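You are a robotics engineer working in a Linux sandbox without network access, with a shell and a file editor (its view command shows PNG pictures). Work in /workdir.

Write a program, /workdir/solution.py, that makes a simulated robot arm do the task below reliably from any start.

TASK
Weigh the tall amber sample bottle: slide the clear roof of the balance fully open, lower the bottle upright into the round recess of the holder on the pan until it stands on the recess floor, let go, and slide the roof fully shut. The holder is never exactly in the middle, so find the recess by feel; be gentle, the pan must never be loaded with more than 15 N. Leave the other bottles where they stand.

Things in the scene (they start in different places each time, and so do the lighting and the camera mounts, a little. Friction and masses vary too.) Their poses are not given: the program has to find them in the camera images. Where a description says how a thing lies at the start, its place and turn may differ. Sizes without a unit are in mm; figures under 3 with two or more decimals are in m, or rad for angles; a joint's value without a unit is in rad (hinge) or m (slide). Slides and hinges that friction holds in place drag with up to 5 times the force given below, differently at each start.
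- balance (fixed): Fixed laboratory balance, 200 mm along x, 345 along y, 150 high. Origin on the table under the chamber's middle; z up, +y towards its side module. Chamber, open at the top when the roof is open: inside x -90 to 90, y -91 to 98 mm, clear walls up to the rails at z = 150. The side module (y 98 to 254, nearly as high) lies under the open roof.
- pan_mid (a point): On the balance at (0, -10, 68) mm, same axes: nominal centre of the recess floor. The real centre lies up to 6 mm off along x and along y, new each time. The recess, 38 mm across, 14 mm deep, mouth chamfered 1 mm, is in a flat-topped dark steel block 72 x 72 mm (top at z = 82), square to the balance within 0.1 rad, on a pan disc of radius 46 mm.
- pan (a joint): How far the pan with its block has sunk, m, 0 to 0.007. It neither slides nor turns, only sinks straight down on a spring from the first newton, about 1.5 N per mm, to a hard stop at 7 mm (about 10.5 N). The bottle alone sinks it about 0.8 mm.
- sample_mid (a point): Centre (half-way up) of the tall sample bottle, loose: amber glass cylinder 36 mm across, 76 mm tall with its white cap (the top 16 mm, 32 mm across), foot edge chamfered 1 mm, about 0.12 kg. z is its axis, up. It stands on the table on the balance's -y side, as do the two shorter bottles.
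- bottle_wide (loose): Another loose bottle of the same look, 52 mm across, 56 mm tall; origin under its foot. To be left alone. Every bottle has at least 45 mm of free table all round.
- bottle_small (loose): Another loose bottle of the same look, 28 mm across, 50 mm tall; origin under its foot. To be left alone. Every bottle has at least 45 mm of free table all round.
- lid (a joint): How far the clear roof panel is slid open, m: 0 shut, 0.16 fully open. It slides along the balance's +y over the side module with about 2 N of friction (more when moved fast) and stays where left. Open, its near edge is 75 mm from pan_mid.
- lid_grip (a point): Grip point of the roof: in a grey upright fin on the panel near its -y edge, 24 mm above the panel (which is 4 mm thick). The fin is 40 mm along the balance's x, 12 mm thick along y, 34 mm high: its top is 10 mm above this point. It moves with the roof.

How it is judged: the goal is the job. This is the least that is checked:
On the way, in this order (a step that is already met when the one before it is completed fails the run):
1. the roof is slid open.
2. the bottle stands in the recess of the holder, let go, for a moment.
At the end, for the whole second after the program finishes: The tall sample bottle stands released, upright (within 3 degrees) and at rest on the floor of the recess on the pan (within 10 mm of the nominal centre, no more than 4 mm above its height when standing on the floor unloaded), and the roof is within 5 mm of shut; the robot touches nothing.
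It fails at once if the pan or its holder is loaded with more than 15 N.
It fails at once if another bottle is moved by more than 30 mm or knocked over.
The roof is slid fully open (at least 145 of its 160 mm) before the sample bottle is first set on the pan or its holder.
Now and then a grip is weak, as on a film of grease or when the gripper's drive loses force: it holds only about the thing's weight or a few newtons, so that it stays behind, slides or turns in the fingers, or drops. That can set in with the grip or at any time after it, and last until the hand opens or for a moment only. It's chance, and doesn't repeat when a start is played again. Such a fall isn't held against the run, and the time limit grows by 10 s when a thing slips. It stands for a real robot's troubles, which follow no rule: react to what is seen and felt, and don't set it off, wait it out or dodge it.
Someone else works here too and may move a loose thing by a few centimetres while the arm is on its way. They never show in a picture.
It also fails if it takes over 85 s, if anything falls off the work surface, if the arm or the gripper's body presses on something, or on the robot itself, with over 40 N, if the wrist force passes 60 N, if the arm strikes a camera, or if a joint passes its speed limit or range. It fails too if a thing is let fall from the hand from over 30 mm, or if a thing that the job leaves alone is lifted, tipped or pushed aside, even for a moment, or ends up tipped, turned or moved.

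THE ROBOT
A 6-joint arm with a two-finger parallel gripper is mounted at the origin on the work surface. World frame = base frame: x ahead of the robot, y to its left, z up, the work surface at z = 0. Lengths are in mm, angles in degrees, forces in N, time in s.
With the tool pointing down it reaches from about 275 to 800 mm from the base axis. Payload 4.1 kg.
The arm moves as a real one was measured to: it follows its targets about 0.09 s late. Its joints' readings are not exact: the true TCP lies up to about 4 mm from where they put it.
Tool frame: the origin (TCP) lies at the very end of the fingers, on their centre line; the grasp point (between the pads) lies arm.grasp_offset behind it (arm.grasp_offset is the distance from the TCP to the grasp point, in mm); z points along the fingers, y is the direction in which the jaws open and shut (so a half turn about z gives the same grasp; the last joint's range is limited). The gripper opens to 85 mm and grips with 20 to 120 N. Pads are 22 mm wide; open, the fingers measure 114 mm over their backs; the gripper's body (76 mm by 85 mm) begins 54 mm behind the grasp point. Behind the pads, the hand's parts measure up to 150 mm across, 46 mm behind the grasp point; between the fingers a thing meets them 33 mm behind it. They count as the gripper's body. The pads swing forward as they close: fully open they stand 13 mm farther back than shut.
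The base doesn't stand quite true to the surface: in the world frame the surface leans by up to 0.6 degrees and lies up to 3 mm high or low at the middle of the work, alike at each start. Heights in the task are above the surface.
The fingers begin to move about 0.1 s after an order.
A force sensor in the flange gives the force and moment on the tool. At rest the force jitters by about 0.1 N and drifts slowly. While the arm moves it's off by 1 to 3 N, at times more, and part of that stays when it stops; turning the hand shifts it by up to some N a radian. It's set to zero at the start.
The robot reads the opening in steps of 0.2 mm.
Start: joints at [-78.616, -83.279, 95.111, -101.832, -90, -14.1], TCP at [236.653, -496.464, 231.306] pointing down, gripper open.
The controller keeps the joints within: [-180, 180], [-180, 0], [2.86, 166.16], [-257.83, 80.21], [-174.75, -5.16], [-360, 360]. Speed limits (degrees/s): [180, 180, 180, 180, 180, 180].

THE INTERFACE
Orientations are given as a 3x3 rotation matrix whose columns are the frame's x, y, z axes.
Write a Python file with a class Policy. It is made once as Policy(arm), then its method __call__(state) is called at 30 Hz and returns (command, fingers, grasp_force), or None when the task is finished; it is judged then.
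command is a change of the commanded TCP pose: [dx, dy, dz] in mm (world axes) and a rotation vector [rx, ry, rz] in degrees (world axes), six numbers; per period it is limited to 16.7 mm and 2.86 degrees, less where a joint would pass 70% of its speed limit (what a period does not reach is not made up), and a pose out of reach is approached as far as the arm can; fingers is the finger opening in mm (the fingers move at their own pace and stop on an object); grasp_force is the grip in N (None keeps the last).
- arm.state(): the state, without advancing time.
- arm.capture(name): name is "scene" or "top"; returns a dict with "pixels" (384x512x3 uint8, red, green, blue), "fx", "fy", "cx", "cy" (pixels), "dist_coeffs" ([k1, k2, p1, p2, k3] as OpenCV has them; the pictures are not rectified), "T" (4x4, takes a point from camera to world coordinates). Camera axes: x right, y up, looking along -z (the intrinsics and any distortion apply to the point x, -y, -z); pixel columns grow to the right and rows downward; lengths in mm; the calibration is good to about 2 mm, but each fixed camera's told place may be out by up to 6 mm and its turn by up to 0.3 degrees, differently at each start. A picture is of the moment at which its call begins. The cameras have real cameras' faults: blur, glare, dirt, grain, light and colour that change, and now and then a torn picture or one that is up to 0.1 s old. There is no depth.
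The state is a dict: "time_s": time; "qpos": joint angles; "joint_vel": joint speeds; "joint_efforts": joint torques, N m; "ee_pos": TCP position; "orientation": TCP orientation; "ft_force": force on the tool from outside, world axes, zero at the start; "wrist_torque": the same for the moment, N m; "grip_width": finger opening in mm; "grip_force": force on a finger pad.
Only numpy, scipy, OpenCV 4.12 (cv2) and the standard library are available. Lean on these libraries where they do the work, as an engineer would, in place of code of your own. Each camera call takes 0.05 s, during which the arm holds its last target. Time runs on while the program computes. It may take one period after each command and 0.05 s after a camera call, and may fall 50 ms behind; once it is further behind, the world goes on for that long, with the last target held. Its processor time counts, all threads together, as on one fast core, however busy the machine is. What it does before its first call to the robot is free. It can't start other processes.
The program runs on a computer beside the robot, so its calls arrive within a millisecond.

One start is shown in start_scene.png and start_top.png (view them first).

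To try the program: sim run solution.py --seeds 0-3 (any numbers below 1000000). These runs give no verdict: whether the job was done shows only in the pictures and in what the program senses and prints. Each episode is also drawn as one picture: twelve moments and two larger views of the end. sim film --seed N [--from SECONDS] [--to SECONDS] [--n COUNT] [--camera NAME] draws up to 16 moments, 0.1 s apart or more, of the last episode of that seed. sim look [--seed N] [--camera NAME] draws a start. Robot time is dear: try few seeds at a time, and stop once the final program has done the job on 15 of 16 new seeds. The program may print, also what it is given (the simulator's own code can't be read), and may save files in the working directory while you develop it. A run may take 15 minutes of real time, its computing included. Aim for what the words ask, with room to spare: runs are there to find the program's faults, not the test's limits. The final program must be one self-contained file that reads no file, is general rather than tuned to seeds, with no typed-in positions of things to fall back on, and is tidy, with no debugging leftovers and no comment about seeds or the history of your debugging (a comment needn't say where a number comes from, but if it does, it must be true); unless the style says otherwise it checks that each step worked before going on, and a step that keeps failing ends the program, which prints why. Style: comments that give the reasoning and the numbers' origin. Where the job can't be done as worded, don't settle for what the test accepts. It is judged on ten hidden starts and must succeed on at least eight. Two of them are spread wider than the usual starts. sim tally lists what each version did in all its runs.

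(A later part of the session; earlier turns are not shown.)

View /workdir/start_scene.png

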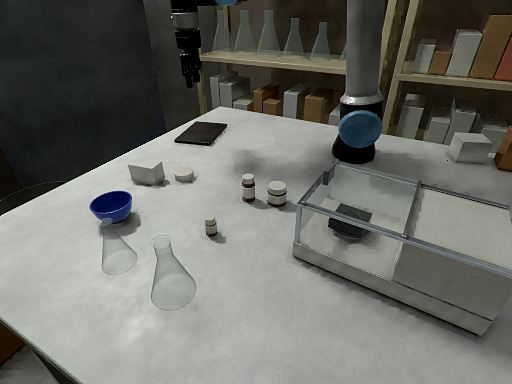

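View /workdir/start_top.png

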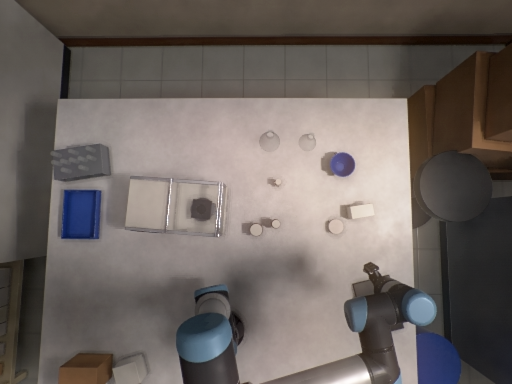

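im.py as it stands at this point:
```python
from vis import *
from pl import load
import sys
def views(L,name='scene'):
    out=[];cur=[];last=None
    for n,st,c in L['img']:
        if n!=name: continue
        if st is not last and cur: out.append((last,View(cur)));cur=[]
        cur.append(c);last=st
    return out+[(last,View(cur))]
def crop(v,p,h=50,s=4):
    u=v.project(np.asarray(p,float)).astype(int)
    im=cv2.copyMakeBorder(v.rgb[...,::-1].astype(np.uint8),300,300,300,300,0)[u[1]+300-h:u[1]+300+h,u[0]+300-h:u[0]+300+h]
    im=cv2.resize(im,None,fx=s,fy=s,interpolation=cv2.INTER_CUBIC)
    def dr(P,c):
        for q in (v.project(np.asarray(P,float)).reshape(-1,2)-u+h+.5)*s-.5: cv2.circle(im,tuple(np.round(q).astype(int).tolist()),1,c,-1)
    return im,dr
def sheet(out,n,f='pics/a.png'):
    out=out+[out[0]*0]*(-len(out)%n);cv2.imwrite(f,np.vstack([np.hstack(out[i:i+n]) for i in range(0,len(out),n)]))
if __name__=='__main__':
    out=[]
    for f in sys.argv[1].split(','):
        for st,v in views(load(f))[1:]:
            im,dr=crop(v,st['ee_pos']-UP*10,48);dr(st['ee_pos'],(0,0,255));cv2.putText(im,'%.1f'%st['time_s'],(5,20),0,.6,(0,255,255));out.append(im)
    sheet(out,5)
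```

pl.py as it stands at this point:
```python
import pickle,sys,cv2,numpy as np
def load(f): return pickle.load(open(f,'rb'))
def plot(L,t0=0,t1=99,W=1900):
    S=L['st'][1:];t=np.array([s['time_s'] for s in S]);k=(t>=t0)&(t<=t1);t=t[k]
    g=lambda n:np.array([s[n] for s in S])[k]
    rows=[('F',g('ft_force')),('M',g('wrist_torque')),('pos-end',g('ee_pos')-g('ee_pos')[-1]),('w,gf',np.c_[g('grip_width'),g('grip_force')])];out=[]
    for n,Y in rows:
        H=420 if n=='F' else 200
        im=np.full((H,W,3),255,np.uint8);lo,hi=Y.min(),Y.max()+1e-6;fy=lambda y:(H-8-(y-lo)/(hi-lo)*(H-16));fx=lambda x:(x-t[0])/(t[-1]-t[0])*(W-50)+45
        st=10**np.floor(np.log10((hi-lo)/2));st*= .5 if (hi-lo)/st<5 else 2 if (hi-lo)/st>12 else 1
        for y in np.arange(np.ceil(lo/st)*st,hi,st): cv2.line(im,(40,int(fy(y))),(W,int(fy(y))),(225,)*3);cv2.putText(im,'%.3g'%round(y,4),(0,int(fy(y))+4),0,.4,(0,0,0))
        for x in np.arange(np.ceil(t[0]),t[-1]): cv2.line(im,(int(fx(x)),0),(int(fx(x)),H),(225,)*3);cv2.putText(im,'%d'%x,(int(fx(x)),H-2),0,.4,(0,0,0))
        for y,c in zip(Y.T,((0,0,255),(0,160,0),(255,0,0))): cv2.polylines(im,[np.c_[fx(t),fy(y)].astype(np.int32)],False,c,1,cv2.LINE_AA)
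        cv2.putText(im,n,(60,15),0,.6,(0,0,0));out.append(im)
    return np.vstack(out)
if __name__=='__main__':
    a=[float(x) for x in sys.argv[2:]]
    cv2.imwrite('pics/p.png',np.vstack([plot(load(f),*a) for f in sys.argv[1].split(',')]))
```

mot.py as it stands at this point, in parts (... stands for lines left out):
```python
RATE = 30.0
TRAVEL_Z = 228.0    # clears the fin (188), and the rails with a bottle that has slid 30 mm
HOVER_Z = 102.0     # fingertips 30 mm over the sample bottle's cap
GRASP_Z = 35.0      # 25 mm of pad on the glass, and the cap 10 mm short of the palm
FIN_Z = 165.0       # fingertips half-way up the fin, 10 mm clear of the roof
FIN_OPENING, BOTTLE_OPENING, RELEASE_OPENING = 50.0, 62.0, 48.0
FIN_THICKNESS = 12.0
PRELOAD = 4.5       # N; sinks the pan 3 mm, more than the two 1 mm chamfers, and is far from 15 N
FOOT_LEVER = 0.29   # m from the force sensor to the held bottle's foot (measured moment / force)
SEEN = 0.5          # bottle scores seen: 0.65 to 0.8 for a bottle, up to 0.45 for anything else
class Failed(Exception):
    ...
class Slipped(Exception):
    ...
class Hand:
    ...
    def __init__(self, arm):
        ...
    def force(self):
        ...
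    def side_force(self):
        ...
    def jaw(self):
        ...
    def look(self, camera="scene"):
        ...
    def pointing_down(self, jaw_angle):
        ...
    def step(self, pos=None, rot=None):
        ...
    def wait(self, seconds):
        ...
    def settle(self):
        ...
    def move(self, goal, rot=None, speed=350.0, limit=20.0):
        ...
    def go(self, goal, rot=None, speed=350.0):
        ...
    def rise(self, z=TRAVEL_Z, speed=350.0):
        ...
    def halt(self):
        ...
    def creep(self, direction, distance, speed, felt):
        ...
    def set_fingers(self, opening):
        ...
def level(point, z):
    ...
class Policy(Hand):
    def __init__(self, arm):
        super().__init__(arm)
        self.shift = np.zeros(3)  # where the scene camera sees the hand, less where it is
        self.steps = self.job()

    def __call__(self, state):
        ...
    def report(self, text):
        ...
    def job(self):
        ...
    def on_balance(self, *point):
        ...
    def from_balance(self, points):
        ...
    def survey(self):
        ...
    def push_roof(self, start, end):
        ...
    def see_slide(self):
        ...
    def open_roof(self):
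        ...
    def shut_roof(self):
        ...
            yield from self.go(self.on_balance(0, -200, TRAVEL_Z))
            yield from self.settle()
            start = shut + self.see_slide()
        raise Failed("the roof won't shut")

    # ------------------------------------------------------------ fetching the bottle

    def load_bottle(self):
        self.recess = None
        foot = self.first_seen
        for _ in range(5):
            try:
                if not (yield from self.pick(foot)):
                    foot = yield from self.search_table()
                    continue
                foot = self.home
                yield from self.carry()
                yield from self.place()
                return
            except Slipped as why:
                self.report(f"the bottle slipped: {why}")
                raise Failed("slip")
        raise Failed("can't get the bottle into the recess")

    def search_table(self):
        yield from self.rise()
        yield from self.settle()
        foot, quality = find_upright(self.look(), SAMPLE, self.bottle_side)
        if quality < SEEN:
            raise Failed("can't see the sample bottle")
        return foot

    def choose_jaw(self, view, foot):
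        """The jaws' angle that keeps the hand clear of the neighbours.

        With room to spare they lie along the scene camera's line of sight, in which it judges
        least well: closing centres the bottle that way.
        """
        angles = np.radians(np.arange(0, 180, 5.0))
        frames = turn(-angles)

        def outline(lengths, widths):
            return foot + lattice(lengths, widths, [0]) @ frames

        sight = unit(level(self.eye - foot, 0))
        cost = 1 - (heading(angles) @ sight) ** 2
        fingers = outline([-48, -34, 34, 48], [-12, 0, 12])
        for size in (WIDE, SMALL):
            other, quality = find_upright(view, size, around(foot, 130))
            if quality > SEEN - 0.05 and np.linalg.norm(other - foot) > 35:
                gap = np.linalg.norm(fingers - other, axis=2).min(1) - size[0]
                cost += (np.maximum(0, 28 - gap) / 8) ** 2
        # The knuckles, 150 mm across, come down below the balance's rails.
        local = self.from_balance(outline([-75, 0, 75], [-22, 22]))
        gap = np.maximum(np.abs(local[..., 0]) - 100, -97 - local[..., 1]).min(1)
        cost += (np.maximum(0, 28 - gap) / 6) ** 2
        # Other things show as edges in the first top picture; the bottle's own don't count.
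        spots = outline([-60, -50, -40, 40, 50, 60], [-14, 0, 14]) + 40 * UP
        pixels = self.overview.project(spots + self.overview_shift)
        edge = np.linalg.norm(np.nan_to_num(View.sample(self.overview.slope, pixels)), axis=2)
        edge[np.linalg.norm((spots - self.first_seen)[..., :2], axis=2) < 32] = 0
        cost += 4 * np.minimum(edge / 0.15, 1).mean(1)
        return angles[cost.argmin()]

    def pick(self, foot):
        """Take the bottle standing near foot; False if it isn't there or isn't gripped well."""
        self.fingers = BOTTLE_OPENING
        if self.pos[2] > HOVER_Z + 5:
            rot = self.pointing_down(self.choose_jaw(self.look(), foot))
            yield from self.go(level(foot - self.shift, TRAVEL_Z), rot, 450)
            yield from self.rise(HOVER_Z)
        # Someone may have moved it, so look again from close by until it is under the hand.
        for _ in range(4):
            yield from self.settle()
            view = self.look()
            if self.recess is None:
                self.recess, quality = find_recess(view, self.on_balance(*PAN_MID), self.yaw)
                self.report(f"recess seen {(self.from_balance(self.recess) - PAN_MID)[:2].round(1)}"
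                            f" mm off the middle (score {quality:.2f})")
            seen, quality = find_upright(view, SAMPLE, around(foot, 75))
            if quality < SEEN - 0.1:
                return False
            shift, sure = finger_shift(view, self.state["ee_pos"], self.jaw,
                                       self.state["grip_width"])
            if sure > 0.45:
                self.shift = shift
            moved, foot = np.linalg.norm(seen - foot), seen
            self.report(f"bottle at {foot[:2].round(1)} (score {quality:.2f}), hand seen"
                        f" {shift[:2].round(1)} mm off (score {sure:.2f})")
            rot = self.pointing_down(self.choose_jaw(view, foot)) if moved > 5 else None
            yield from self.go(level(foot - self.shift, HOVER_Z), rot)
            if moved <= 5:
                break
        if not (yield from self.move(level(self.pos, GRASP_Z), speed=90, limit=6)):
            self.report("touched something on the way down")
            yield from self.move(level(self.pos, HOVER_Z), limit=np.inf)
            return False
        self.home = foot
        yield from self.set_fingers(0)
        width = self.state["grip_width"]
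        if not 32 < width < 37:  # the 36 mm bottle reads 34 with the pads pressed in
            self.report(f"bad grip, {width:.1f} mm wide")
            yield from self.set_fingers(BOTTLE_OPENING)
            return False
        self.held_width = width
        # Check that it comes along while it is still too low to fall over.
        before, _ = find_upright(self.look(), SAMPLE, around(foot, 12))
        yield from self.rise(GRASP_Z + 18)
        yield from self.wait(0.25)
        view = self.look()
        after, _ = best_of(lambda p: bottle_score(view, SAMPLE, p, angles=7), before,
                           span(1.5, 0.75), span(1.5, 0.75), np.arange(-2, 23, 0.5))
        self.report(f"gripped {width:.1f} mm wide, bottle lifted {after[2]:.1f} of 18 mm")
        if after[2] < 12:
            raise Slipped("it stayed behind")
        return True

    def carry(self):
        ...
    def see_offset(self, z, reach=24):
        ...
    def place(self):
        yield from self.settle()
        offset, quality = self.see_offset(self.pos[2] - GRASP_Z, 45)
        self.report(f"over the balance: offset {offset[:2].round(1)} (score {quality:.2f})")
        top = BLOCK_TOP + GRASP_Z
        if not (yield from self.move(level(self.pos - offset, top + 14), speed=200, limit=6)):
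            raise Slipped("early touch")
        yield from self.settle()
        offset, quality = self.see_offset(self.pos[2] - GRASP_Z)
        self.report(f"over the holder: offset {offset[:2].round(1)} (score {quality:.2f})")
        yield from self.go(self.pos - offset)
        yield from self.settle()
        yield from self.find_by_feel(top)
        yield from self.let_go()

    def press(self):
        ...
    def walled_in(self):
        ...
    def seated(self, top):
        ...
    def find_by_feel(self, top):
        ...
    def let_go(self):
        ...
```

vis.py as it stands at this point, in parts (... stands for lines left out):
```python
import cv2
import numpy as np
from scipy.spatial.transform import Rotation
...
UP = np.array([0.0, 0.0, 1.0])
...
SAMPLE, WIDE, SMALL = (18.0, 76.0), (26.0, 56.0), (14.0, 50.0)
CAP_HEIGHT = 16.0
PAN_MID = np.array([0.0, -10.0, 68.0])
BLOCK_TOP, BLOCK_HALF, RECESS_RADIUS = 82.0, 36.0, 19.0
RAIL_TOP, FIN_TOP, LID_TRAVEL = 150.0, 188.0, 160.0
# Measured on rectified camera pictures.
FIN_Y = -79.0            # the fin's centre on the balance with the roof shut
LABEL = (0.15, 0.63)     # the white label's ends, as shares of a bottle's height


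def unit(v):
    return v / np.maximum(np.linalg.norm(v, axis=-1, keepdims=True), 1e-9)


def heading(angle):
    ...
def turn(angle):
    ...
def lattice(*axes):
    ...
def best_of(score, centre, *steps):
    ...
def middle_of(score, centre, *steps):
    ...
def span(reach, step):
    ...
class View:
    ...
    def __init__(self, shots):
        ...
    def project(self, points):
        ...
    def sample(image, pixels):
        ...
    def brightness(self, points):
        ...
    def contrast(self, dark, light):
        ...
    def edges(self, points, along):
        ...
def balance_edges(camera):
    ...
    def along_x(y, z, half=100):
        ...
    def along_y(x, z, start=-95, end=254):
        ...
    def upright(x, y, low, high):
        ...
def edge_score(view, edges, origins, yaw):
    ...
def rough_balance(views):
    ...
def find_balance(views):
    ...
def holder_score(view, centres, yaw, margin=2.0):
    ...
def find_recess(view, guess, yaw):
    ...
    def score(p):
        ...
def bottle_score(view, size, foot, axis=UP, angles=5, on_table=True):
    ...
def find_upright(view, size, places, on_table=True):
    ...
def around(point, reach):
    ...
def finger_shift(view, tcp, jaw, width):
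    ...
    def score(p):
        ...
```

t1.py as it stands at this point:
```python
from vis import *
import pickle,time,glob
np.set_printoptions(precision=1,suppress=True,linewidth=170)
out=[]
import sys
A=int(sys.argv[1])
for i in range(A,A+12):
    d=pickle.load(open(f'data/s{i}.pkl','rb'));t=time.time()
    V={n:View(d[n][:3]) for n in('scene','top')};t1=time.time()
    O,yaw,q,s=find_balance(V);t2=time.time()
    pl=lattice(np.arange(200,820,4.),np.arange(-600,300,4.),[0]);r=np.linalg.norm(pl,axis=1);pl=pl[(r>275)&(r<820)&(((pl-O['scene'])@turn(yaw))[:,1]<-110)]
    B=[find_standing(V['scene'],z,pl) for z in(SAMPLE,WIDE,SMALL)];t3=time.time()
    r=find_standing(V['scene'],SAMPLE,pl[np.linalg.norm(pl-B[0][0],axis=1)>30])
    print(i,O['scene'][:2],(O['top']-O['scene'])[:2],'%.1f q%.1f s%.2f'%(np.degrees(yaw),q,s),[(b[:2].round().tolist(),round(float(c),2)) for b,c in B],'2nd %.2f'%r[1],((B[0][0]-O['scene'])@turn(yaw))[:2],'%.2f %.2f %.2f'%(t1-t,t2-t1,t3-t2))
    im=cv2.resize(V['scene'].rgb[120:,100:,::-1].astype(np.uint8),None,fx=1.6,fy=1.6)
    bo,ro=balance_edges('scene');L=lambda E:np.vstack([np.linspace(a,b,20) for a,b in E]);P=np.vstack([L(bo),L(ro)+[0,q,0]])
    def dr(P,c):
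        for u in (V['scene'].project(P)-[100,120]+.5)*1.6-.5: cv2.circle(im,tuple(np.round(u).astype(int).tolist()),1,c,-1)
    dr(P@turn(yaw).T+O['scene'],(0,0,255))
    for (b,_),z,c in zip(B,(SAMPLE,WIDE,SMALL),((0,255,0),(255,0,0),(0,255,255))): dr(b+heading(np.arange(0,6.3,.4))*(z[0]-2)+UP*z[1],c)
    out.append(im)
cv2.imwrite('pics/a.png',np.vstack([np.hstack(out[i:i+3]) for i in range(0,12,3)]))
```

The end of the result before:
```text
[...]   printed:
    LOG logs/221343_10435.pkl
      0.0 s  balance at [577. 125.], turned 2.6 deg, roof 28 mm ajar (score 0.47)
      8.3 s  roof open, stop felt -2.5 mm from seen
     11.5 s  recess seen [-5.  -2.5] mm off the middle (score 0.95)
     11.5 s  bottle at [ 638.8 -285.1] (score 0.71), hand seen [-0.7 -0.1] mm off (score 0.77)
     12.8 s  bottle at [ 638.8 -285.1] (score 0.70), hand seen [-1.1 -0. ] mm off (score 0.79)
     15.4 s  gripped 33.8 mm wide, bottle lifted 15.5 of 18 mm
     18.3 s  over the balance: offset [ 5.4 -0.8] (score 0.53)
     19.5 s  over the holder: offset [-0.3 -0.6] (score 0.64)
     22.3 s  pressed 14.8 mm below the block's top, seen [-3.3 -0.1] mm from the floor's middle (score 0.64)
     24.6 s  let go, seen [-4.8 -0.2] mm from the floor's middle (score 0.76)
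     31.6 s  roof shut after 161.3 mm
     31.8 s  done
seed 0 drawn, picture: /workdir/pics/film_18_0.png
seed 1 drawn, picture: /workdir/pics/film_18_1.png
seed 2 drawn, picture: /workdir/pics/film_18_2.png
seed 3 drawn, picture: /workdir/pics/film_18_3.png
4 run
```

```bash
cd /workdir; cat > t3.py <<'E'
from im import *
import glob
np.set_printoptions(precision=1,suppress=True,linewidth=170)
out=[];C=heading(np.arange(0,6.28,.3))
for f in sorted(glob.glob('logs/221343*')):
    L=load(f);V=views(L)
    V=[(st,v) for st,v in V if st['time_s']>16]
    for st,v in [V[0],V[1],V[-2],V[-1]]:
        g=st['ee_pos']-UP*35
        if v is V[-1][1]: g[2]=67
        p0,s0=find_upright(v,SAMPLE,around(g,30),False)
        im,dr=crop(v,g+35*UP,48,5);[dr(p0+18*C+z*UP,(0,255,0)) for z in(11.4,48)];out.append(im)
sheet(out,4)
E
python3 t3.py; python3 pl.py logs/221343_10432.pkl,logs/221343_10433.pkl 17 26
```

View /workdir/pics/a.png

View /workdir/pics/p.png

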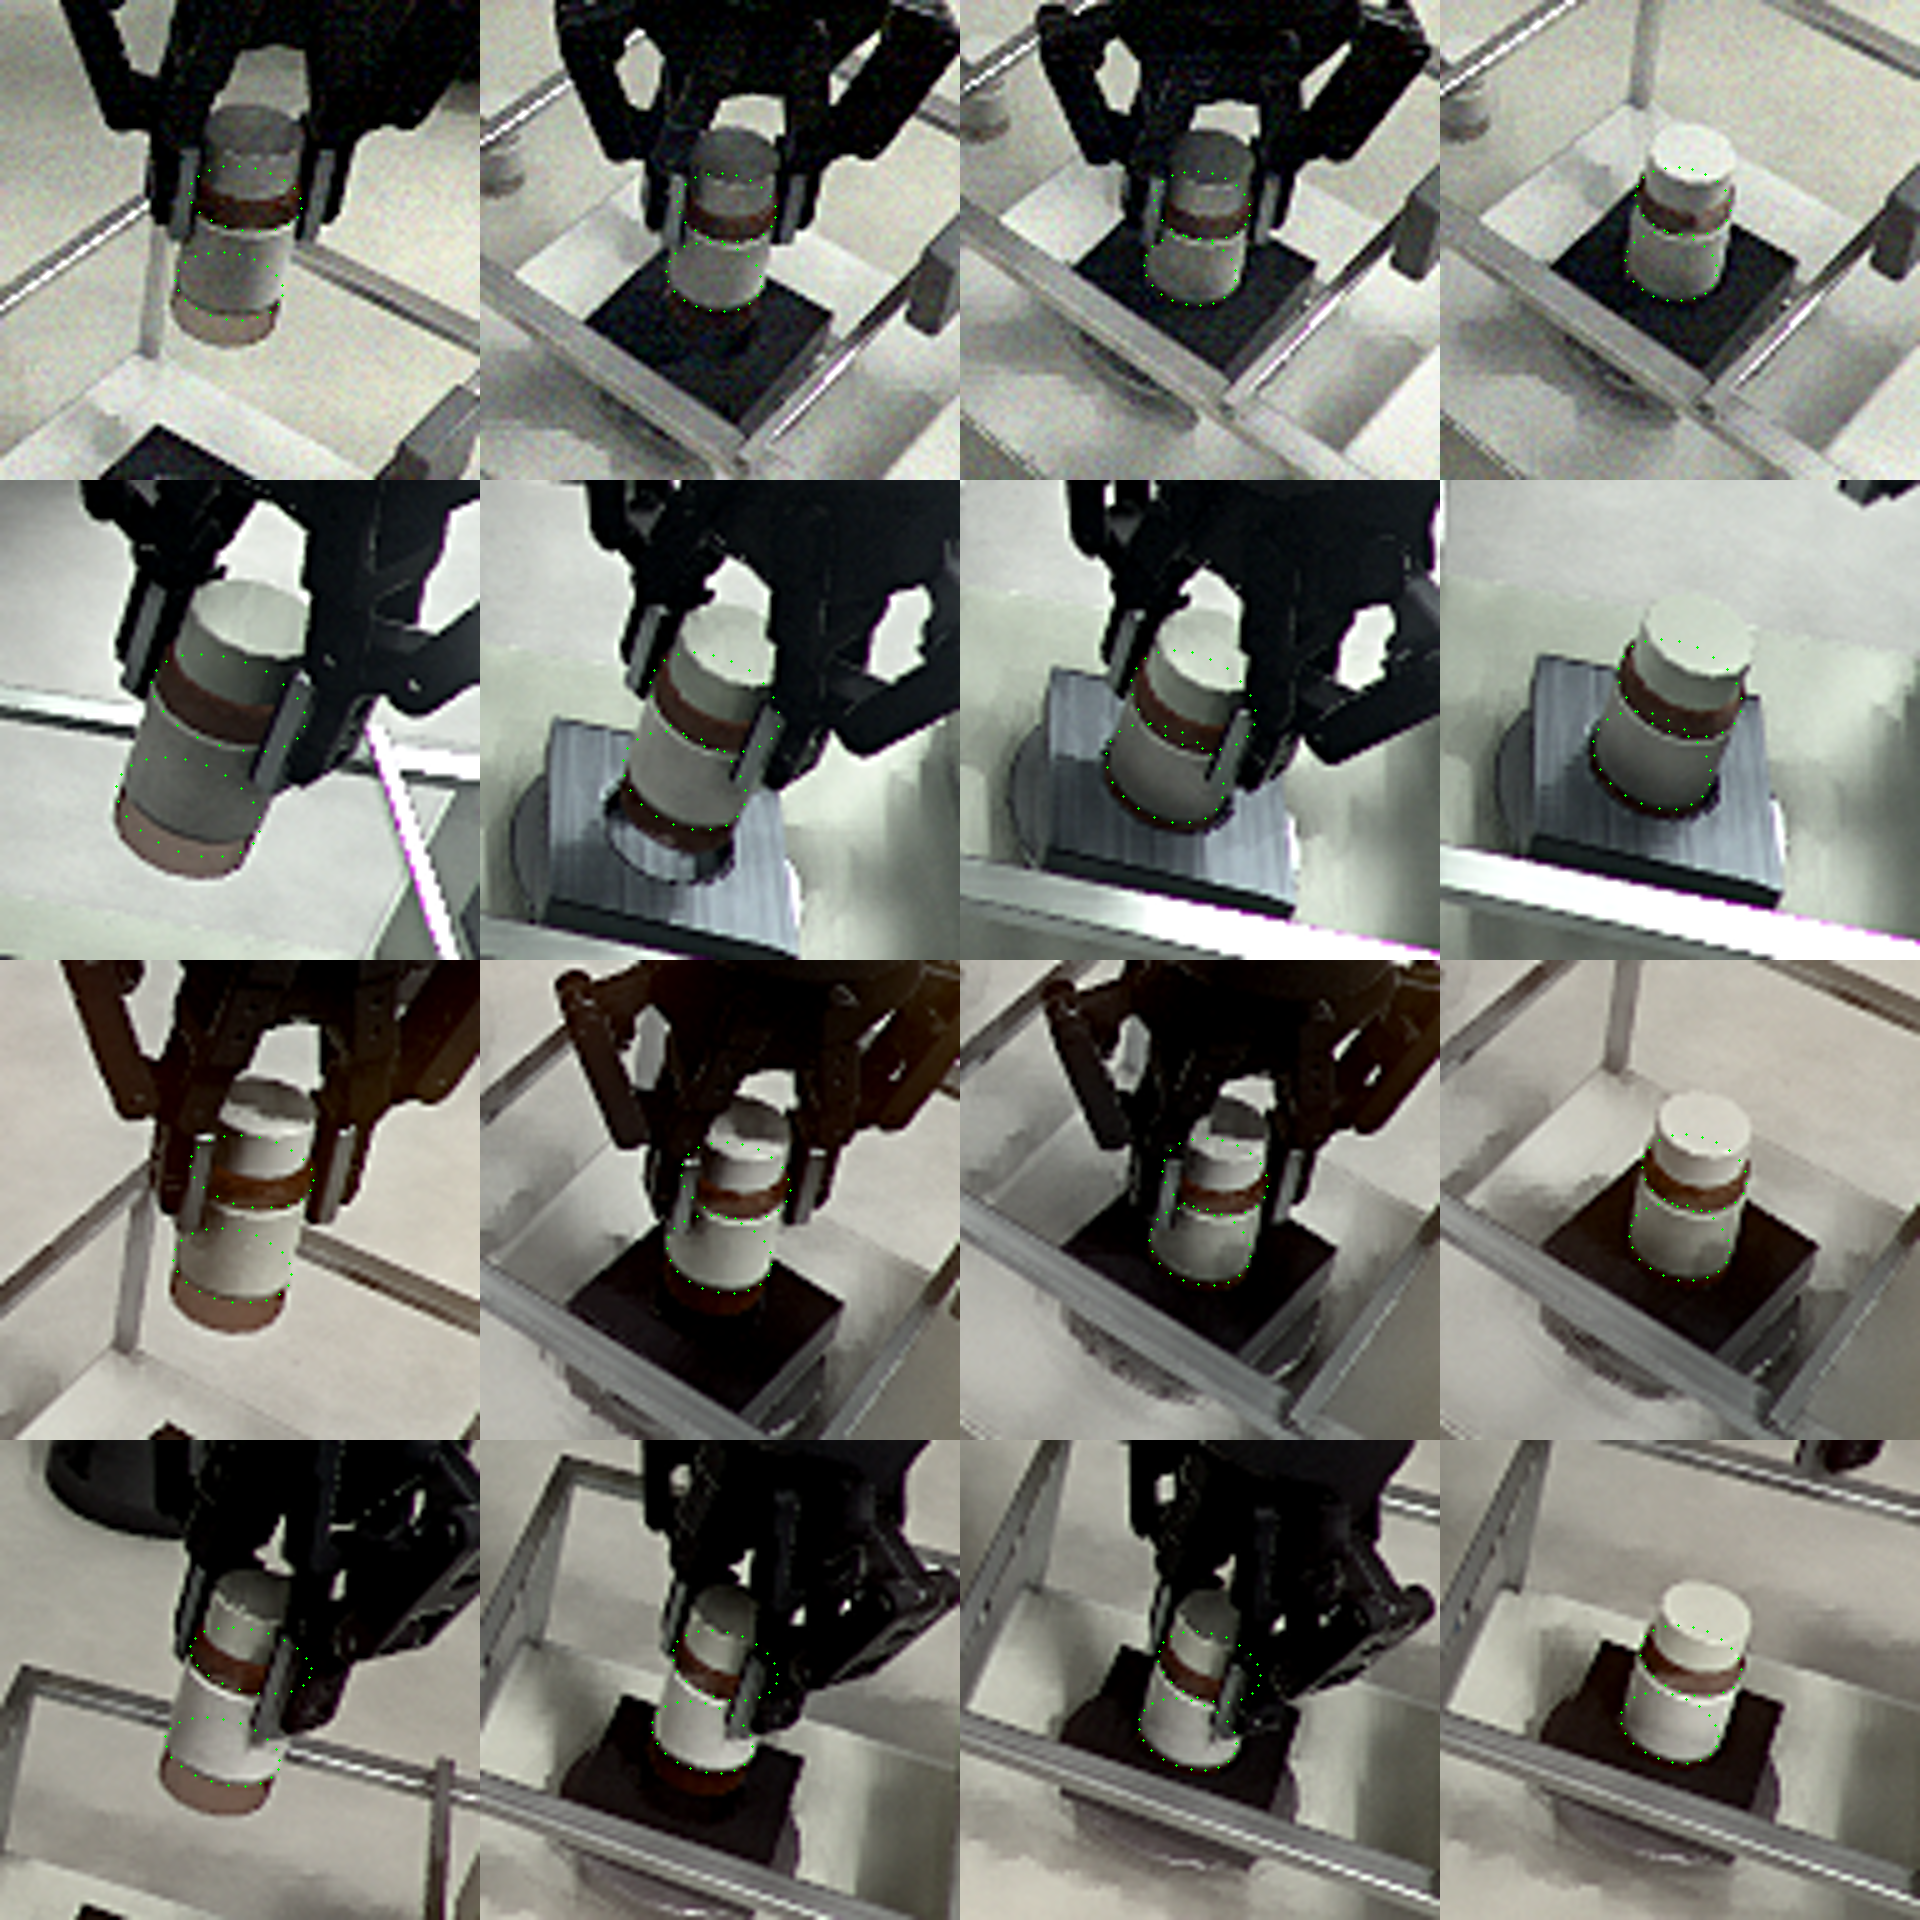

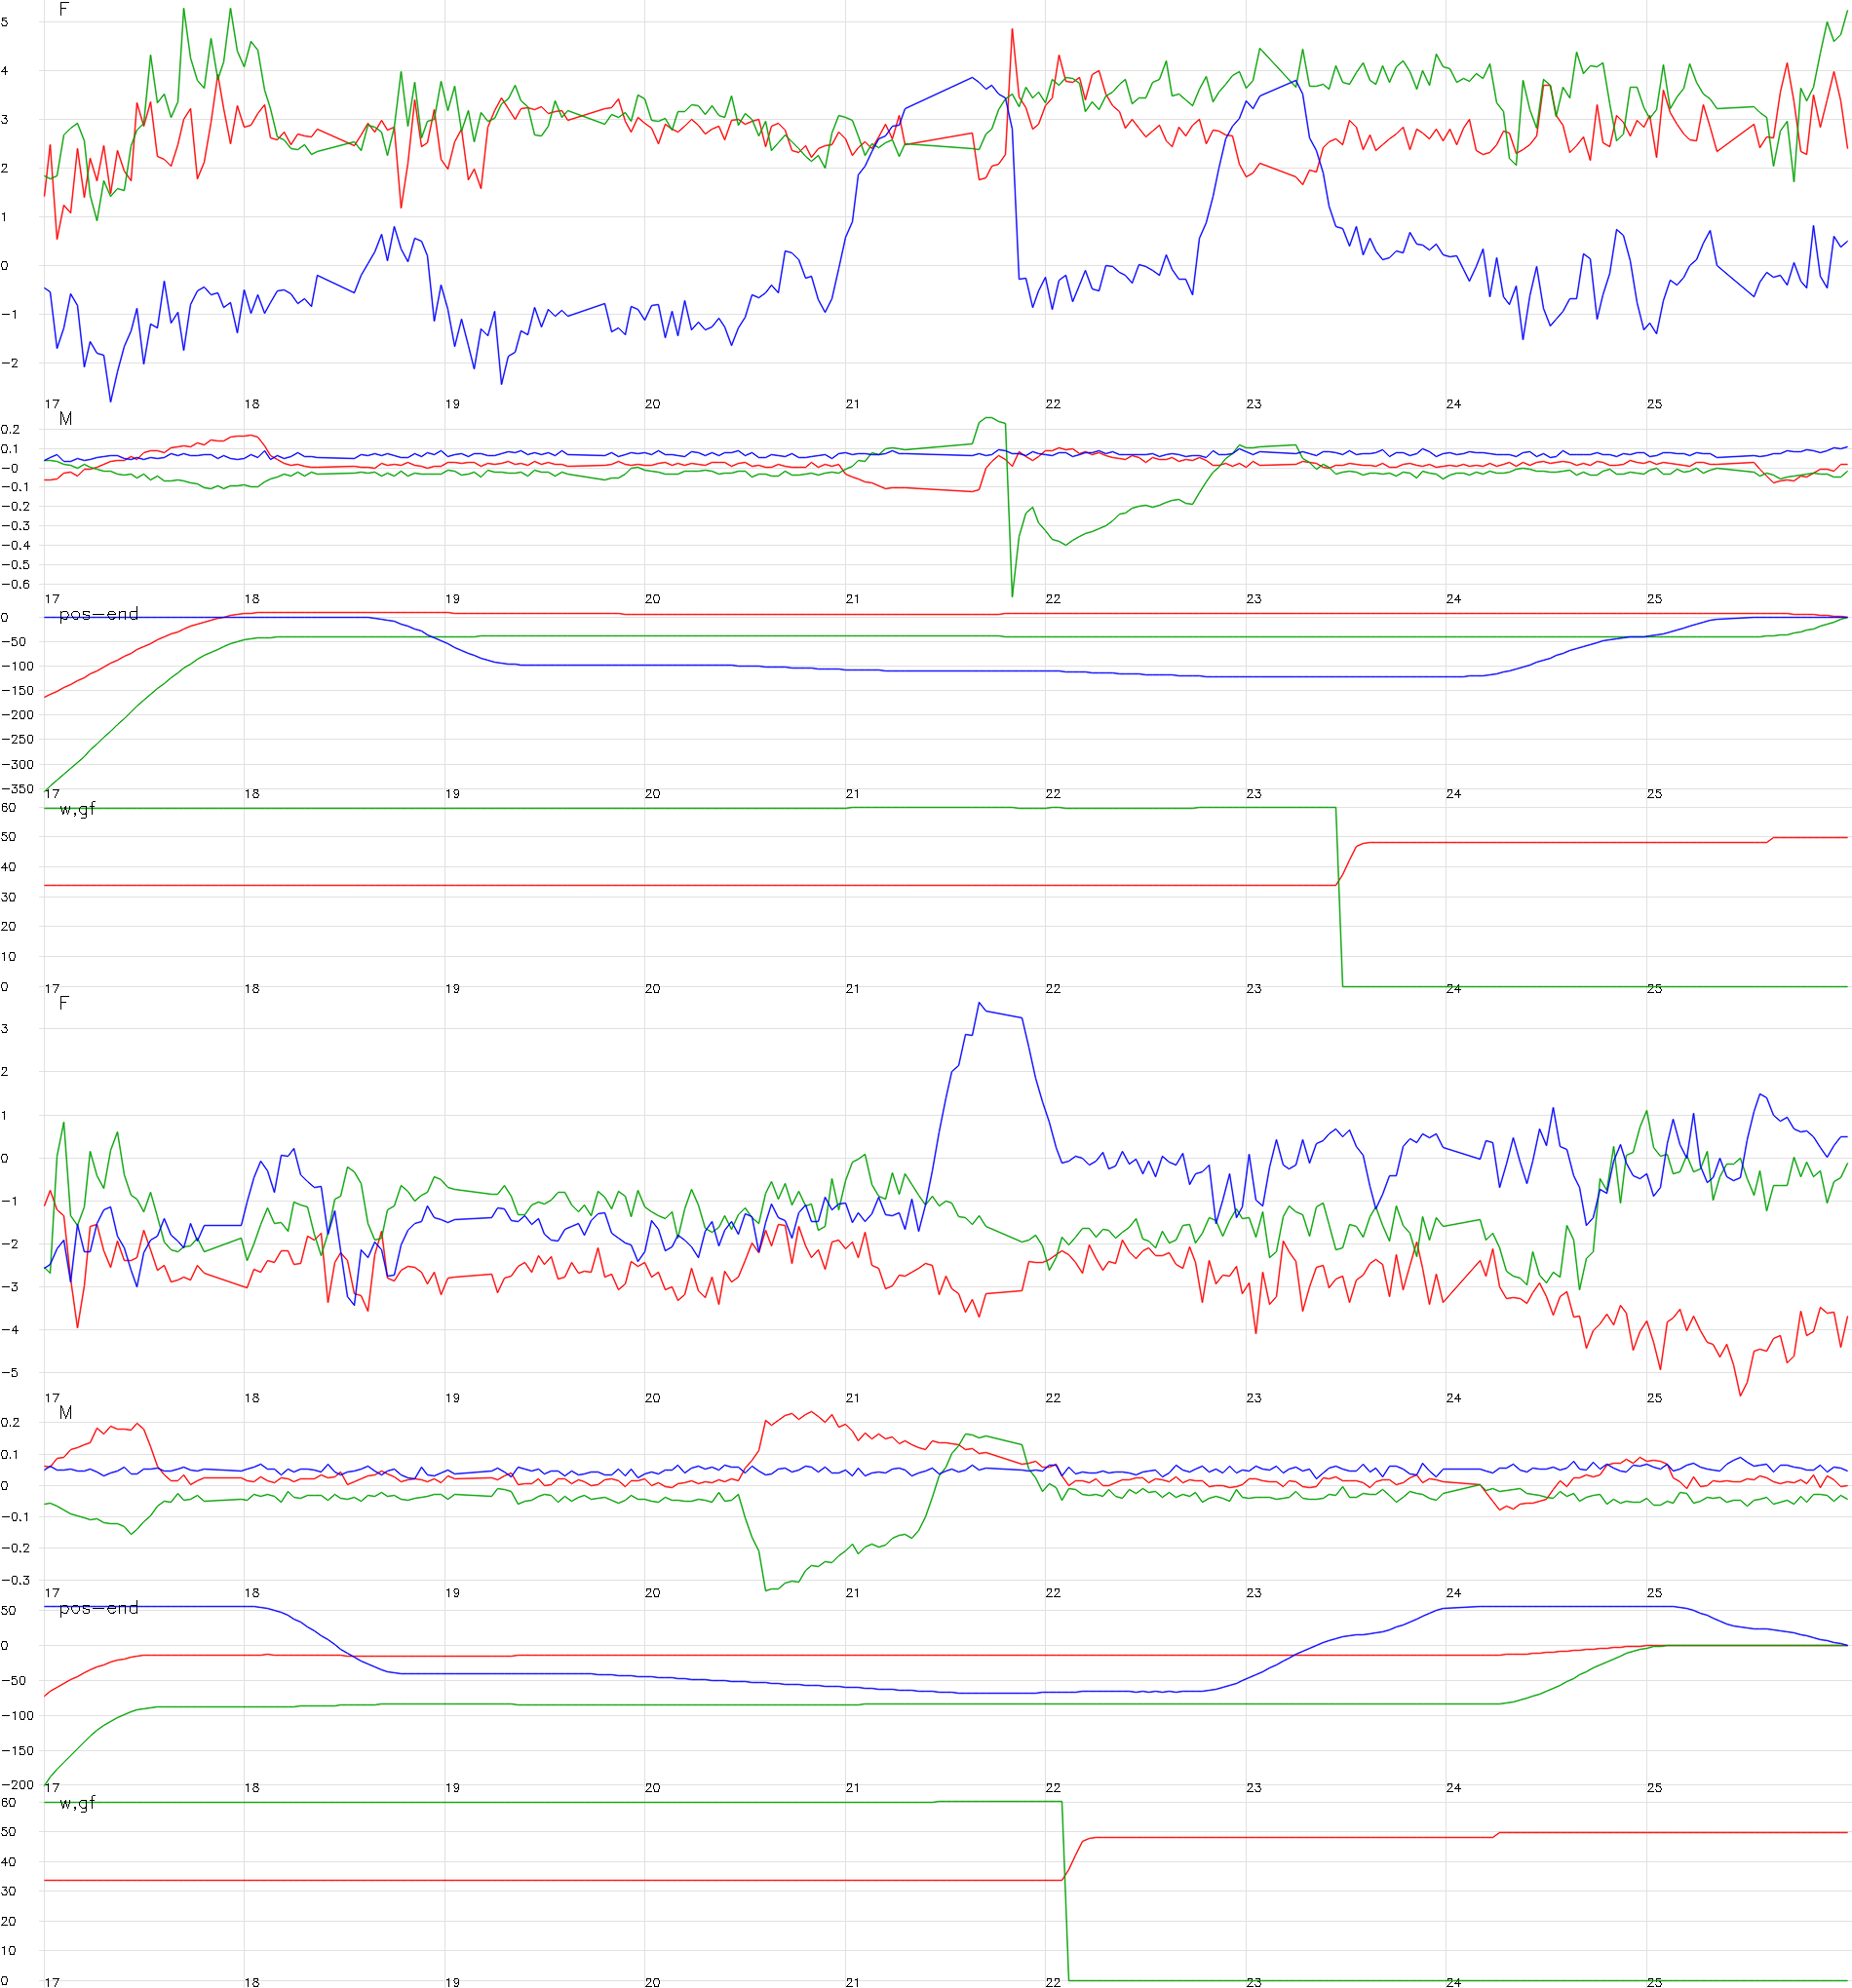

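```bash
cd /workdir; cat > t4.py <<'E'
from im import *
import glob
np.set_printoptions(precision=1,suppress=True,linewidth=170)
for f in sorted(glob.glob('logs/221343*')):
    V=[(st,v) for st,v in views(load(f)) if st['time_s']>16]
    for st,v in V[:2]:
        p,_=find_upright(v,SAMPLE,around(st['ee_pos']-UP*35,30),False)
        e=v.eye-p;a=np.arctan2(e[1],e[0])+np.linspace(-.35,.35,9);r=[]
        lin=v.rgb.mean(2)
        for R,z,sg in((18,0,-1),(18,11.4,1),(18,47.9,-1),(16,60,1),(16,76,0)):
            zs=z+span(5,.25);b=v.sample(lin,v.project(p+R*heading(a)[None]+zs[:,None,None]*UP)).mean(1);g=np.gradient(cv2.GaussianBlur(b,(0,0),2).ravel());g=g*sg if sg else abs(g)
            r.append(zs[g.argmax()])
        print(np.array(r))
E
python3 t4.py
```

```text
[-1.  15.4 48.1 58.5 75.2]
[ 1.8 12.9 47.4 58.2 74. ]
[ 3.   7.2 49.4 60.  75.2]
[ 0.5 13.9 47.4 58.  73.8]
[-1.5 14.2 46.4 56.8 72. ]
[-5.  13.7 47.4 58.  72.8]
[-1.5 13.7 46.1 57.  72.8]
[-4.2 13.2 47.4 58.  74. ]
```

```bash
cd /workdir; sed -i 's/^LABEL = (0.15, 0.63) /LABEL = (0.20, 0.65) /' vis.py; python3 - <<'E'
s=open('mot.py').read()
a=s.index('    def load_bottle');b=s.index('    def choose_jaw')
s=s[:a]+'''    def load_bottle(self):
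        foot = self.first_seen
        for _ in range(6):
            try:
                if (yield from self.pick(foot)):
                    yield from self.carry()
                    if (yield from self.place()):
                        return
            except Slipped as why:
                self.report(f"the bottle slipped: {why}")
                yield from self.put_back()
            foot = yield from self.search_table()
        raise Failed("can't get the bottle into the recess")

    def put_back(self):
        """Stand a slipping bottle where it came from, if it is still between the fingers."""
        self.held_width = None
        yield from self.halt()
        if np.linalg.norm((self.pos - self.home)[:2]) > 10:
            yield from self.wait(0.15)
            if self.state["grip_width"] > 25:
                yield from self.rise(TRAVEL_Z + 10)
                yield from self.go(level(self.home, self.pos[2]), self.home_rot)
        if self.state["grip_width"] > 25:
            # It can hang up to 41 mm lower than it was taken before it leaves the pads.
            yield from self.move(level(self.pos, min(self.pos[2], GRASP_Z + 46)), limit=8)
            start = self.state["ft_force"][2]
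            yield from self.creep(-UP, self.pos[2] - GRASP_Z, 25,
                                  lambda: self.state["ft_force"][2] > start + 4
                                  or self.state["grip_width"] < 25)
        yield from self.set_fingers(BOTTLE_OPENING)

    def search_table(self):
        yield from self.rise()
        yield from self.settle()
        foot, quality = find_upright(self.look(), SAMPLE, self.bottle_side)
        self.look("top")
        if quality < SEEN:
            raise Failed("can't see the sample bottle")
        return foot

'''+s[b:]
s=s.replace("        self.home = foot\n","        self.home, self.home_rot = self.pos, self.rot\n")
s=s.replace("        self.steps = self.job()","        self.recess = None\n        self.steps = self.job()")
s=s.replace("        yield from self.let_go()\n","        yield from self.let_go()\n        return True\n")
open('mot.py','w').write(s)
E
OMP_NUM_THREADS=1 python3 t1.py 0 2>&1 | head -0; sed -i 's/find_standing/find_upright/g' t1.py; python3 t1.py 0 | cut -d']' -f3- ; cat vis.py mot.py dev.py > try.py; sim run try.py --seeds 4-11 | grep -v drawn
```

```text
 -13.6 q17.5 s0.43 [([520.0, -207.0], 0.68), ([574.0, -269.0], 0.68), ([584.0, -265.0], 0.37)] 2nd 0.38 [  -6.7 -252.6] 0.04 0.57 0.15
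 13.2 q20.0 s0.39 [([430.0, -263.0], 0.77), ([620.0, -233.0], 0.76), ([501.0, -343.0], 0.56)] 2nd 0.37 [-311.7 -354.9] 0.03 0.57 0.21
 -10.8 q7.5 s0.46 [([453.0, -214.0], 0.77), ([457.0, -123.0], 0.77), ([569.0, -281.0], 0.59)] 2nd 0.40 [-115.7 -328.4] 0.06 0.73 0.15
 2.6 q27.5 s0.47 [([653.0, -305.0], 0.7), ([417.0, -197.0], 0.7), ([433.0, -276.0], 0.49)] 2nd 0.37 [  56.4 -433.6] 0.04 0.61 0.15
 -12.0 q30.0 s0.43 [([395.0, -257.0], 0.69), ([576.0, -287.0], 0.7), ([413.0, -124.0], 0.48)] 2nd 0.39 [ -43.9 -365.1] 0.04 0.59 0.15
 -5.6 q0.0 s0.45 [([507.0, -199.0], 0.73), ([517.0, -315.0], 0.73), ([459.0, -157.0], 0.57)] 2nd 0.38 [-123.4 -270.2] 0.04 0.60 0.16
 -2.8 q22.5 s0.45 [([536.0, -222.0], 0.67), ([514.0, -292.0], 0.66), ([611.0, -267.0], 0.55)] 2nd 0.39 [-115.2 -212.3] 0.04 0.60 0.13
 -7.4 q30.0 s0.47 [([366.0, -229.0], 0.75), ([588.0, -203.0], 0.69), ([435.0, -338.0], 0.51)] 2nd 0.41 [-226.3 -297.9] 0.03 0.60 0.21
 8.0 q5.0 s0.43 [([565.0, -393.0], 0.7), ([454.0, -180.0], 0.72), ([618.0, -259.0], 0.59)] 2nd 0.44 [ -75.4 -582.8] 0.03 0.66 0.19
 8.8 q0.0 s0.44 [([423.0, -137.0], 0.76), ([484.0, -308.0], 0.67), ([559.0, -278.0], 0.57)] 2nd 0.42 [-112.  -309.5] 0.04 0.63 0.22
 -9.4 q15.0 s0.50 [([682.0, -192.0], 0.74), ([501.0, -331.0], 0.73), ([469.0, -149.0], 0.58)] 2nd 0.38 [ 208.4 -231.7] 0.06 0.64 0.18
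 -13.4 q35.0 s0.36 [([336.0, -396.0], 0.74), ([598.0, -253.0], 0.76), ([429.0, -203.0], 0.6)] 2nd 0.64 [ -50.4 -619.6] 0.04 0.60 0.18
seed 4: ran (33.06 s, 0.42 s of it while the program computed)
  peaks (forces smoothed over 0.04 s; joint_speed as a share of its limit): {'wrist_N': 13.97, 'joint_speed': 0.52}
  printed:
    LOG logs/221482_18066.pkl
      0.0 s  balance at [514.  91.], turned -12.0 deg, roof 30 mm ajar (score 0.43)
      8.3 s  roof open, stop felt +1.4 mm from seen
     11.2 s  recess seen [ 0.2 -2.9] mm off the middle (score 0.68)
     11.2 s  bottle at [ 395.3 -257. ] (score 0.69), hand seen [-15.9  -9.2] mm off (score 0.78)
     14.0 s  gripped 33.8 mm wide, bottle lifted 18.0 of 18 mm
     17.2 s  over the balance: offset [12.2  8.5] (score 0.46)
     18.4 s  over the holder: offset [ 0.6 -0. ] (score 0.65)
     20.3 s  pressed 0.1 mm below the block's top, seen [-20.6  -3.4] mm from the floor's middle (score 0.64)
     20.3 s  on the block, [-4. -1.] mm from the recess
     22.4 s  pressed 16.5 mm below the block's top, seen [-2.8  0.3] mm from the floor's middle (score 0.35)
     24.7 s  let go, seen [-3.5  0.4] mm from the floor's middle (score 0.43)
     31.6 s  roof shut after 161.1 mm
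     31.8 s  done
seed 5: ran (37.84 s, 0.74 s of it while the program computed)
  peaks (forces smoothed over 0.04 s; joint_speed as a share of its limit): {'wrist_N': 15.7, 'joint_speed': 0.5}
  printed:
    LOG logs/221482_18069.pkl
      0.0 s  balance at [656.  58.], turned -5.6 deg, roof 0 mm ajar (score 0.45)
      9.3 s  roof open, stop felt +4.0 mm from seen
     12.0 s  recess seen [-2.1 -0.2] mm off the middle (score 1.07)
     12.0 s  bottle at [ 506.7 -199.4] (score 0.73), hand seen [-4.8 -7.5] mm off (score 0.83)
     14.7 s  gripped 34.0 mm wide, bottle lifted 19.5 of 18 mm
     17.8 s  over the balance: offset [-41.1  -5.4] (score 0.58)
     19.2 s  over the holder: offset [14.6  2. ] (score 0.47)
     20.9 s  pressed -3.5 mm below the block's top, seen [20.8  3.5] mm from the floor's middle (score 0.68)
     20.9 s  on the block, [25.8  7.5] mm from the recess
     27.1 s  pressed 17.2 mm below the block's top, seen [-1.2 -0.8] mm from the floor's middle (score 0.68)
     29.4 s  let go, seen [-1.2 -1.7] mm from the floor's middle (score 0.73)
     36.3 s  roof shut after 161.2 mm
     36.5 s  done
seed 6: ran (31.38 s, 0.82 s of it while the program computed)
  peaks (forces smoothed over 0.04 s; joint_speed as a share of its limit): {'wrist_N': 15.78, 'joint_speed': 0.6}
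  printed:
    LOG logs/221482_18067.pkl
      0.0 s  balance at [661. -15.], turned -2.8 deg, roof 22 mm ajar (score 0.45)
      8.6 s  roof open, stop felt -1.6 mm from seen
     11.4 s  recess seen [6.9 0.2] mm off the middle (score 0.86)
     11.4 s  bottle at [ 535.9 -220.6] (score 0.66), hand seen [-1.7 -3.9] mm off (score 0.81)
     14.1 s  gripped 33.8 mm wide, bottle lifted 19.0 of 18 mm
     16.6 s  over the balance: offset [5.4 1.5] (score 0.52)
     17.9 s  over the holder: offset [-1.7  0. ] (score 0.69)
     20.6 s  pressed 14.6 mm below the block's top, seen [-1.8 -0.8] mm from the floor's middle (score 0.64)
     23.0 s  let go, seen [-2.4 -1.3] mm from the floor's middle (score 0.67)
     29.9 s  roof shut after 161.1 mm
     30.1 s  done
seed 7: ran (31.75 s, 0.48 s of it while the program computed)
  peaks (forces smoothed over 0.04 s; joint_speed as a share of its limit): {'wrist_N': 13.05, 'joint_speed': 0.5}
  printed:
    LOG logs/221482_18068.pkl
      0.0 s  balance at [629.  37.], turned -7.4 deg, roof 30 mm ajar (score 0.47)
      8.1 s  roof open, stop felt -2.9 mm from seen
     10.9 s  recess seen [-2.8  3.8] mm off the middle (score 1.16)
     10.9 s  bottle at [ 365.8 -229.3] (score 0.74), hand seen [-13.2   0.1] mm off (score 0.77)
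     13.7 s  gripped 33.8 mm wide, bottle lifted 19.0 of 18 mm
     16.4 s  over the balance: offset [8.4 0. ] (score 0.65)
     17.7 s  over the holder: offset [-0.9 -0.5] (score 0.66)
     19.5 s  pressed 0.8 mm below the block's top, seen [-15.2  -3.8] mm from the floor's middle (score 0.71)
     19.5 s  on the block, [-2.2 -0.6] mm from the recess
     21.1 s  pressed 15.8 mm below the block's top, seen [-2.3 -0.9] mm from the floor's middle (score 0.69)
     23.4 s  let go, seen [-3.1 -1.2] mm from the floor's middle (score 0.77)
     30.2 s  roof shut after 161.1 mm
     30.4 s  done
seed 8: ran (36.48 s, 0.67 s of it while the program computed)
  peaks (forces smoothed over 0.04 s; joint_speed as a share of its limit): {'wrist_N': 21.64, 'joint_speed': 0.34}; upsets: ['sample was moved 16 mm at 12.3 s']
  printed:
    LOG logs/221515_23673.pkl
      0.0 s  balance at [558. 195.], turned 8.0 deg, roof 5 mm ajar (score 0.43)
      9.4 s  roof open, stop felt +4.0 mm from seen
     13.1 s  recess seen [3.1 0.5] mm off the middle (score 0.82)
     13.1 s  bottle at [ 573.4 -380.3] (score 0.63), hand seen [-2.1 -5.9] mm off (score 0.76)
     13.9 s  bottle at [ 573.5 -380.2] (score 0.63), hand seen [-1.6 -5.4] mm off (score 0.76)
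     16.6 s  gripped 33.8 mm wide, bottle lifted 17.5 of 18 mm
     20.0 s  over the balance: offset [17.9 -1.7] (score 0.51)
     21.3 s  over the holder: offset [-1.   0.7] (score 0.64)
     22.9 s  pressed -1.5 mm below the block's top, seen [-22.1   2. ] mm from the floor's middle (score 0.70)
     22.9 s  on the block, [-5.2  0.5] mm from the recess
     25.8 s  pressed 17.0 mm below the block's top, seen [ 0.6 -0.9] mm from the floor's middle (score 0.53)
     28.0 s  let go, seen [ 0.9 -0.6] mm from the floor's middle (score 0.56)
     35.0 s  roof shut after 161.3 mm
     35.2 s  done
seed 9: ran (33.62 s, 0.61 s of it while the program computed)
  peaks (forces smoothed over 0.04 s; joint_speed as a share of its limit): {'wrist_N': 18.66, 'joint_speed': 0.34}; upsets: ['sample was moved 22 mm at 10.9 s']
  printed:
    LOG logs/221518_23874.pkl
      0.0 s  balance at [487. 186.], turned 8.8 deg, roof 0 mm ajar (score 0.43)
      8.9 s  roof open, stop felt -0.2 mm from seen
     11.7 s  recess seen [3.5 7.1] mm off the middle (score 0.77)
     11.7 s  bottle at [ 404.6 -148.1] (score 0.76), hand seen [-5.8 -0.3] mm off (score 0.81)
     12.5 s  bottle at [ 404.6 -148.1] (score 0.76), hand seen [-6.5  0.4] mm off (score 0.80)
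     15.1 s  gripped 33.8 mm wide, bottle lifted 14.5 of 18 mm
     17.9 s  over the balance: offset [ 9.9 -1.7] (score 0.57)
     19.1 s  over the holder: offset [-1.5 -0.5] (score 0.65)
     20.9 s  pressed 0.0 mm below the block's top, seen [-23.    2.8] mm from the floor's middle (score 0.70)
     20.9 s  on the block, [-5.2  0.9] mm from the recess
     22.9 s  pressed 16.8 mm below the block's top, seen [ 1.  -0.2] mm from the floor's middle (score 0.48)
     25.2 s  let go, seen [-2.5 -0.1] mm from the floor's middle (score 0.52)
     32.1 s  roof shut after 161.2 mm
     32.3 s  done
seed 10: ran (31.06 s, 0.62 s of it while the program computed)
  peaks (forces smoothed over 0.04 s; joint_speed as a share of its limit): {'wrist_N': 14.46, 'joint_speed': 0.52}
  printed:
    LOG logs/221520_23983.pkl
      0.0 s  balance at [515.  70.], turned -9.4 deg, roof 15 mm ajar (score 0.50)
      8.1 s  roof open, stop felt -4.8 mm from seen
     10.8 s  recess seen [ 0.6 -3.4] mm off the middle (score 0.97)
     10.8 s  bottle at [ 682.4 -192.2] (score 0.73), hand seen [-1.5  1.5] mm off (score 0.76)
     13.4 s  gripped 34.0 mm wide, bottle lifted 19.0 of 18 mm
     16.2 s  over the balance: offset [5.5 3.5] (score 0.58)
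     17.4 s  over the holder: offset [0.5 0.3] (score 0.69)
     20.4 s  pressed 15.2 mm below the block's top, seen [-5.   0.3] mm from the floor's middle (score 0.54)
     22.7 s  let go, seen [-5.2 -0.9] mm from the floor's middle (score 0.66)
     29.6 s  roof shut after 161.2 mm
     29.8 s  done
seed 11: ran (34.88 s, 0.74 s of it while the program computed)
  peaks (forces smoothed over 0.04 s; joint_speed as a share of its limit): {'wrist_N': 23.53, 'joint_speed': 0.5}
  printed:
    LOG logs/221525_24350.pkl
      0.0 s  balance at [529. 193.], turned -12.8 deg, roof 38 mm ajar (score 0.39)
      9.1 s  roof open, stop felt +4.7 mm from seen
     12.9 s  recess seen [-3.   5.6] mm off the middle (score 1.05)
     12.9 s  bottle at [ 335.5 -396.3] (score 0.73), hand seen [-8.9 -7. ] mm off (score 0.67)
     15.7 s  gripped 33.8 mm wide, bottle lifted 18.5 of 18 mm
     19.3 s  over the balance: offset [10.2  0.2] (score 0.56)
     20.5 s  over the holder: offset [-0.4  0.2] (score 0.63)
     22.1 s  pressed -2.6 mm below the block's top, seen [-22.3   1.6] mm from the floor's middle (score 0.65)
     22.1 s  on the block, [-6.2  0.1] mm from the recess
     24.2 s  pressed 17.2 mm below the block's top, seen [-2.3  0.5] mm from the floor's middle (score 0.64)
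     26.5 s  let go, seen [-3.4  0.2] mm from the floor's middle (score 0.75)
     33.4 s  roof shut after 161.3 mm
     33.6 s  done
8 run
```

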